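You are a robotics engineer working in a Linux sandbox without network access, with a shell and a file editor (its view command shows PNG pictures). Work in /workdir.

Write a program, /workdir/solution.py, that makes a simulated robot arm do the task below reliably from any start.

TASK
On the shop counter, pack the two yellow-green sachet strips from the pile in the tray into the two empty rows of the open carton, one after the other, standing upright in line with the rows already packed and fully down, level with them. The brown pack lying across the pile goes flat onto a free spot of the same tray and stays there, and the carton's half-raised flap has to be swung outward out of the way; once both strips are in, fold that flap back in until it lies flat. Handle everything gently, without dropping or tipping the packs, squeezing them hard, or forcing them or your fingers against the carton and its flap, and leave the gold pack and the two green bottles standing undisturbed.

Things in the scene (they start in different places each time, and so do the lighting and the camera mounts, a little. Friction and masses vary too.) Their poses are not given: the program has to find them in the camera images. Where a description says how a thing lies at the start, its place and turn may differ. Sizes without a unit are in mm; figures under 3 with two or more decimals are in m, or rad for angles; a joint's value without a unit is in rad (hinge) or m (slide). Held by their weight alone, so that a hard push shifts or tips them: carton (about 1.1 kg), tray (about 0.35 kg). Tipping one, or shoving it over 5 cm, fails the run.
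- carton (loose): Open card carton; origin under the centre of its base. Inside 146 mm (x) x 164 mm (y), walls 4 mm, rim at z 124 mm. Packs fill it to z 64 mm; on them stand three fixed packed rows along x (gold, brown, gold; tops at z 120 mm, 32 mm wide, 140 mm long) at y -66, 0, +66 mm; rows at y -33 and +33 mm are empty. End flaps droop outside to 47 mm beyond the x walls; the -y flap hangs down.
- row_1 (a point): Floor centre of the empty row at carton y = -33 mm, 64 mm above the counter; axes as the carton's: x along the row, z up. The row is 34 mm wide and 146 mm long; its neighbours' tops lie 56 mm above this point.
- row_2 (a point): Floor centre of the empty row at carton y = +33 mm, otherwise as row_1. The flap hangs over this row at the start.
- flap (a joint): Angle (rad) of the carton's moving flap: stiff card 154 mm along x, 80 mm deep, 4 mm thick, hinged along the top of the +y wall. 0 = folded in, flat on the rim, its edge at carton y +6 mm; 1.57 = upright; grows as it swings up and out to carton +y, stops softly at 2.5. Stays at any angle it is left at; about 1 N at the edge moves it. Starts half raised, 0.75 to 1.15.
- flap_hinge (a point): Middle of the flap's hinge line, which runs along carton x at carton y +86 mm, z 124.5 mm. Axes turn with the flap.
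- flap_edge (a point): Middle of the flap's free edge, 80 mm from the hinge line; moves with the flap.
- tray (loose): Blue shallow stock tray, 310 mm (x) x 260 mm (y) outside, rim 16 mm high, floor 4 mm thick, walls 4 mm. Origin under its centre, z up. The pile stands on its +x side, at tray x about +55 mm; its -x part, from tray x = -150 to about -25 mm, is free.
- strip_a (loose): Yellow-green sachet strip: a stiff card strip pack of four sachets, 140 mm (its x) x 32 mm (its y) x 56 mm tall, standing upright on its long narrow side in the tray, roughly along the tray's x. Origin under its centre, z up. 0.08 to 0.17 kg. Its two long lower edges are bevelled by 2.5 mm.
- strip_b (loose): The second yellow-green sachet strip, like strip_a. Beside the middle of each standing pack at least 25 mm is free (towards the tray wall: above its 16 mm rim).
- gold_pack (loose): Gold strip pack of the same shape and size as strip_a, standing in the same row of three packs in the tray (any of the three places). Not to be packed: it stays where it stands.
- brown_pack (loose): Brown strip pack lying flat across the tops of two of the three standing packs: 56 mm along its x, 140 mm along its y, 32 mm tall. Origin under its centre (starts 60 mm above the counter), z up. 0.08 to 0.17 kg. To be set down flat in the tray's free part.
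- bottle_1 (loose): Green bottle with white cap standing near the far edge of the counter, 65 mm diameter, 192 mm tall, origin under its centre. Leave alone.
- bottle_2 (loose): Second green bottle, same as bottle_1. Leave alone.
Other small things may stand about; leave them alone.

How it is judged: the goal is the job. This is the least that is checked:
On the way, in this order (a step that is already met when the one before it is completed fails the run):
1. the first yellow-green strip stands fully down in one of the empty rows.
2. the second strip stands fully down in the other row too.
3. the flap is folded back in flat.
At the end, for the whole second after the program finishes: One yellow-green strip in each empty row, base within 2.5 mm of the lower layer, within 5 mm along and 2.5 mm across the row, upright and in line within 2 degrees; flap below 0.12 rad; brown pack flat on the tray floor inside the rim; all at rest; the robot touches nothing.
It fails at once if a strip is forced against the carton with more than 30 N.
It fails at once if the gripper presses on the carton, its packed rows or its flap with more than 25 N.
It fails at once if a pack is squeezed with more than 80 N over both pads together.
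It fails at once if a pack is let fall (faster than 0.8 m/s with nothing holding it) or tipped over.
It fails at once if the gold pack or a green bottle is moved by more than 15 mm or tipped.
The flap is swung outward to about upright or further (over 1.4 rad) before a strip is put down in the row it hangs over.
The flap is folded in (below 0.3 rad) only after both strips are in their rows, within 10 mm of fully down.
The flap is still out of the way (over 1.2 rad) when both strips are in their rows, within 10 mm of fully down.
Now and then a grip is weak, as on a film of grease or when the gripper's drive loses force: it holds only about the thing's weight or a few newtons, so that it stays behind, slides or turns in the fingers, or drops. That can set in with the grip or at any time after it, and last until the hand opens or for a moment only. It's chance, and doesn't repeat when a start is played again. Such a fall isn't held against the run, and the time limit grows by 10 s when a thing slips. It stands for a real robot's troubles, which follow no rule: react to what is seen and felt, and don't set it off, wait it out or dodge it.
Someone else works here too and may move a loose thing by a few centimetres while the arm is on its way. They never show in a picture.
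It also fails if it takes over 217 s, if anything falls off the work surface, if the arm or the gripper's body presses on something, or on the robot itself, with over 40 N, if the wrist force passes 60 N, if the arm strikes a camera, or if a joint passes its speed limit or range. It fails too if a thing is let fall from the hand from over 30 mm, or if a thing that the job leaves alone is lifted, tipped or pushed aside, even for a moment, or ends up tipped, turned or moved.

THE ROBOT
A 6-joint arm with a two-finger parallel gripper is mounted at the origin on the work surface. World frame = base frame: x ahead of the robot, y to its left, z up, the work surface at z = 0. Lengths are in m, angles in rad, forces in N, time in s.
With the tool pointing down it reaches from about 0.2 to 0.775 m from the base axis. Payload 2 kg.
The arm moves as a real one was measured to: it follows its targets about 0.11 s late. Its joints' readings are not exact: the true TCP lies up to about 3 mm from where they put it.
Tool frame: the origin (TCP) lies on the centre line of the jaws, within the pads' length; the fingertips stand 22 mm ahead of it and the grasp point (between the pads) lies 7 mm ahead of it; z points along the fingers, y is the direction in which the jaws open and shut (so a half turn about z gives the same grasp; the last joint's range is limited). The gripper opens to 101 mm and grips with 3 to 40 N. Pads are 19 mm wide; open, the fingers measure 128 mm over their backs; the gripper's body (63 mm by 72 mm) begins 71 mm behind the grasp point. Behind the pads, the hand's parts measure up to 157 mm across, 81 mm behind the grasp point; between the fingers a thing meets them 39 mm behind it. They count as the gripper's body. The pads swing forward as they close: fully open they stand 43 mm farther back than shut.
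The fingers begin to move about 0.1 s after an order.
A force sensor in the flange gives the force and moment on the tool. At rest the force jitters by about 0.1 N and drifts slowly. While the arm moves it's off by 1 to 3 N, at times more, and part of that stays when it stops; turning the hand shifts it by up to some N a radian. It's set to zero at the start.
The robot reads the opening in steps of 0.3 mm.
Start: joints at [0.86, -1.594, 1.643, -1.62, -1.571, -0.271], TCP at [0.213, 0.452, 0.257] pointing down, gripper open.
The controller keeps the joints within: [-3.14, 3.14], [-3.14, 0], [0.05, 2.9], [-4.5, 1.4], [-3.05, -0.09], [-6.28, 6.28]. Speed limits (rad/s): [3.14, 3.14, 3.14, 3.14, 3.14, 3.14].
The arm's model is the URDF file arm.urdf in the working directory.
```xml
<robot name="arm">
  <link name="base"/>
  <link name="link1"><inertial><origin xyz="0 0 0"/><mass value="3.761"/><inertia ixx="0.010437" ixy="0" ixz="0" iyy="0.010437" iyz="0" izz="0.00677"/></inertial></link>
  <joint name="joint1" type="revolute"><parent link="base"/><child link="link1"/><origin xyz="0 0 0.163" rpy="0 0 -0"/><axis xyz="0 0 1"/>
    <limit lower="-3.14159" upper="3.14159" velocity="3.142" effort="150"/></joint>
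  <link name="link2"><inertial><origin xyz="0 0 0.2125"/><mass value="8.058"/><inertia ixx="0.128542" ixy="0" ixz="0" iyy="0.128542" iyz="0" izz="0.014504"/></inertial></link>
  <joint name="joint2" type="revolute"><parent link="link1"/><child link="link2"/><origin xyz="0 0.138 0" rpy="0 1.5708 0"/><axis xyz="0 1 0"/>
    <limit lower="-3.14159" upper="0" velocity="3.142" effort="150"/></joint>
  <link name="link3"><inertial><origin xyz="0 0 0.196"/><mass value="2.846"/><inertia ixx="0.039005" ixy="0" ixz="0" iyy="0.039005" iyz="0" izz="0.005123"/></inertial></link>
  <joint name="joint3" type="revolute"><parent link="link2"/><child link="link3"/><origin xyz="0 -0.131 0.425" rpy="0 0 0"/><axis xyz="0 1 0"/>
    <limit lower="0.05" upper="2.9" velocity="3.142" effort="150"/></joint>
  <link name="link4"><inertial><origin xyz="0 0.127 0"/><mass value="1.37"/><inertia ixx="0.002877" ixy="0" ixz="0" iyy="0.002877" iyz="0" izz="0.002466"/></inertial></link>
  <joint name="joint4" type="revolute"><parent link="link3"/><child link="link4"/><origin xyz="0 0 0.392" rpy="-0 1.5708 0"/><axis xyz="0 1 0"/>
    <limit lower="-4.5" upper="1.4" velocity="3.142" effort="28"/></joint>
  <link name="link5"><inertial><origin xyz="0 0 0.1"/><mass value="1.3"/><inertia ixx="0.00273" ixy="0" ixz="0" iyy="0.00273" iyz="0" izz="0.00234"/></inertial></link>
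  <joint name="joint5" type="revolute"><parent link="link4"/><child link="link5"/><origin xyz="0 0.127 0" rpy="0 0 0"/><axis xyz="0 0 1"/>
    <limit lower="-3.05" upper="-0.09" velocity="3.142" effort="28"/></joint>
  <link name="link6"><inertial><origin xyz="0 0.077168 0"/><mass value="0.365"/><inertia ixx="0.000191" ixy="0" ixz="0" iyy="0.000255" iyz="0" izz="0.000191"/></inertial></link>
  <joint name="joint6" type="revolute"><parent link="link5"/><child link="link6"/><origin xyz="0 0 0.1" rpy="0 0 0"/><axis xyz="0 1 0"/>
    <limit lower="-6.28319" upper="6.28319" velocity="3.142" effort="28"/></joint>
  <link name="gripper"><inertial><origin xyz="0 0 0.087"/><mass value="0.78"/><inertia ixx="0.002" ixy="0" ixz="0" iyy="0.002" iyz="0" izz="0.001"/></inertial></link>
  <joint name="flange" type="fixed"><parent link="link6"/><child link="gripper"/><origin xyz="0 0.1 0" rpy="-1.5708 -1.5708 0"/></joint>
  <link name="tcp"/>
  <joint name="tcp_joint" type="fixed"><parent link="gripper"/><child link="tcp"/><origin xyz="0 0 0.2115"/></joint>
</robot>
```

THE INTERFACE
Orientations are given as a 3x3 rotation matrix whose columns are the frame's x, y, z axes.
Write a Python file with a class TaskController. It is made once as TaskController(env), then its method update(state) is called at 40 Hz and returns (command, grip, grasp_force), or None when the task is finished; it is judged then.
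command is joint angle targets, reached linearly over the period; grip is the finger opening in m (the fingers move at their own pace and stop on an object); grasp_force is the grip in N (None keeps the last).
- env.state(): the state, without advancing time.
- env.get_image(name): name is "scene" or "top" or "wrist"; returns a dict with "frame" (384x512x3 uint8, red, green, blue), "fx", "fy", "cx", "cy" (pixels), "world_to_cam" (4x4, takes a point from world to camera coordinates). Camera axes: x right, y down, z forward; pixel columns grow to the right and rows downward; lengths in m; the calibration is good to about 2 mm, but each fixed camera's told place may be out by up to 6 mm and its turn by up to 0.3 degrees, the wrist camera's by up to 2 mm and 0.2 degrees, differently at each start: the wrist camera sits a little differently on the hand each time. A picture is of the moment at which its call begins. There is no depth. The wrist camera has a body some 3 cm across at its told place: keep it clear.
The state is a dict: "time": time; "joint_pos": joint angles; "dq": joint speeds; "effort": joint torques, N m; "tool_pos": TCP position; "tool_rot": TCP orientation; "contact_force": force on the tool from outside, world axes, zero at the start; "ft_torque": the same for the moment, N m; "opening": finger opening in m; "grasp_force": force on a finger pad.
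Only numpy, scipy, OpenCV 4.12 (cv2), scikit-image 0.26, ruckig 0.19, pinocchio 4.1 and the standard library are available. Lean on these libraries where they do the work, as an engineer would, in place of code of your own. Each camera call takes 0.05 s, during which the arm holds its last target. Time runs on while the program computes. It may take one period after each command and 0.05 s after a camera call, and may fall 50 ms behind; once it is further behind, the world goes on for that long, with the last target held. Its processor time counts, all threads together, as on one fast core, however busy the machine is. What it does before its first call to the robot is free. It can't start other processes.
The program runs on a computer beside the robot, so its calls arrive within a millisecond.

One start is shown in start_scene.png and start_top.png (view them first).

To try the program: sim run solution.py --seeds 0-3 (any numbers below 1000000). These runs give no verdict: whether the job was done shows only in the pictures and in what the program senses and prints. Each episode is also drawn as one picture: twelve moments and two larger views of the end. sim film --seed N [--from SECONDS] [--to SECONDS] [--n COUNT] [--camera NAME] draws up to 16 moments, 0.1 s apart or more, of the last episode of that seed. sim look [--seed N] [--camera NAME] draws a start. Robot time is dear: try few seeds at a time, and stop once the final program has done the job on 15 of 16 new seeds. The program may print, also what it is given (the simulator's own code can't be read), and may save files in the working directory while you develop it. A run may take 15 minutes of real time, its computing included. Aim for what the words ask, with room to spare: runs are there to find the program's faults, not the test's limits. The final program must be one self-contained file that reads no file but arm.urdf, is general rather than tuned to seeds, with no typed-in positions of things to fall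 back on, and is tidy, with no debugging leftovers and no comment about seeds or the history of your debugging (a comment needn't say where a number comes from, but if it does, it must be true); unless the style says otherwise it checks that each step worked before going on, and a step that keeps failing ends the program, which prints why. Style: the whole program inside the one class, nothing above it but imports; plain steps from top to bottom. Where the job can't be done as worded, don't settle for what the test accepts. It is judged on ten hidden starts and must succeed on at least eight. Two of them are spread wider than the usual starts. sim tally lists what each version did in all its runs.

View /workdir/start_scene.png

View /workdir/start_top.png

```bash
cd /workdir; ls -la; sim --help; sim run --help; sim look --help; sim film --help; nproc; python -V
```

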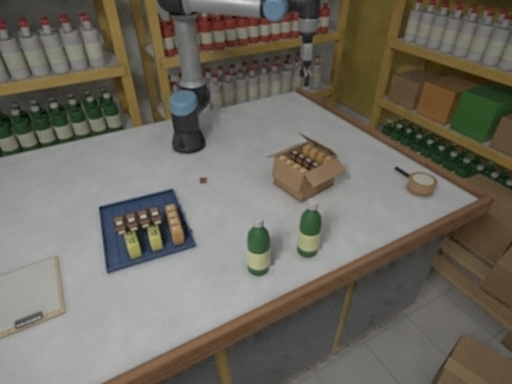

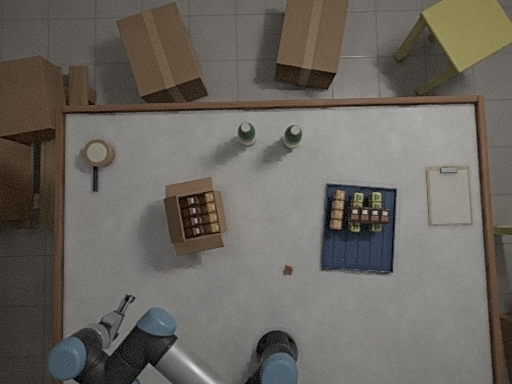

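```text
total 564
drwxr-xr-x  3 agent agent   4096 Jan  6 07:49 .
drwxr-xr-x 23 root  root    4096 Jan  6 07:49 ..
-rw-r--r--  1 agent agent   2854 Jan  1  1970 arm.urdf
drwxr-xr-x  2 agent agent   4096 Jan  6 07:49 pics
-rw-r--r--  1 agent agent 263404 Jan  1  1970 start_scene.png
-rw-r--r--  1 agent agent 291743 Jan  1  1970 start_top.png
usage: sim [-h] {run,look,film,tally} ...

positional arguments:
  {run,look,film,tally}

options:
  -h, --help            show this help message and exit
usage: sim run [-h] [--seeds SEEDS] [--film] program

positional arguments:
  program

options:
  -h, --help     show this help message and exit
  --seeds SEEDS
  --film
usage: sim look [-h] [--seed SEED] [--camera CAMERA]

options:
  -h, --help       show this help message and exit
  --seed SEED
  --camera CAMERA
usage: sim film [-h] [--seed SEED] [--from START] [--to STOP] [--n N]
                [--camera CAMERA]

options:
  -h, --help       show this help message and exit
  --seed SEED
  --from START
  --to STOP
  --n N
  --camera CAMERA
4
Python 3.13.15
```

```bash
cd /workdir; ls pics; sim look --seed 1 --camera wrist; sim look --seed 1 --camera top; sim look --seed 2; sim tally; ls pics; python -c "import matplotlib; print(matplotlib.__version__)"; python -c "import cv2, pinocchio, ruckig; print('ok')"; pip list 2>/dev/null
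```

```text
picture: /workdir/pics/look_1.png
picture: /workdir/pics/look_2.png
picture: /workdir/pics/look_3.png
no runs yet
look_1.png
look_2.png
look_3.png
ok
Traceback (most recent call last):
  File "<string>", line 1, in <module>
    import matplotlib; print(matplotlib.__version__)
    ^^^^^^^^^^^^^^^^^
ModuleNotFoundError: No module named 'matplotlib'
```

View /workdir/pics/look_1.png

View /workdir/pics/look_2.png

View /workdir/pics/look_3.png

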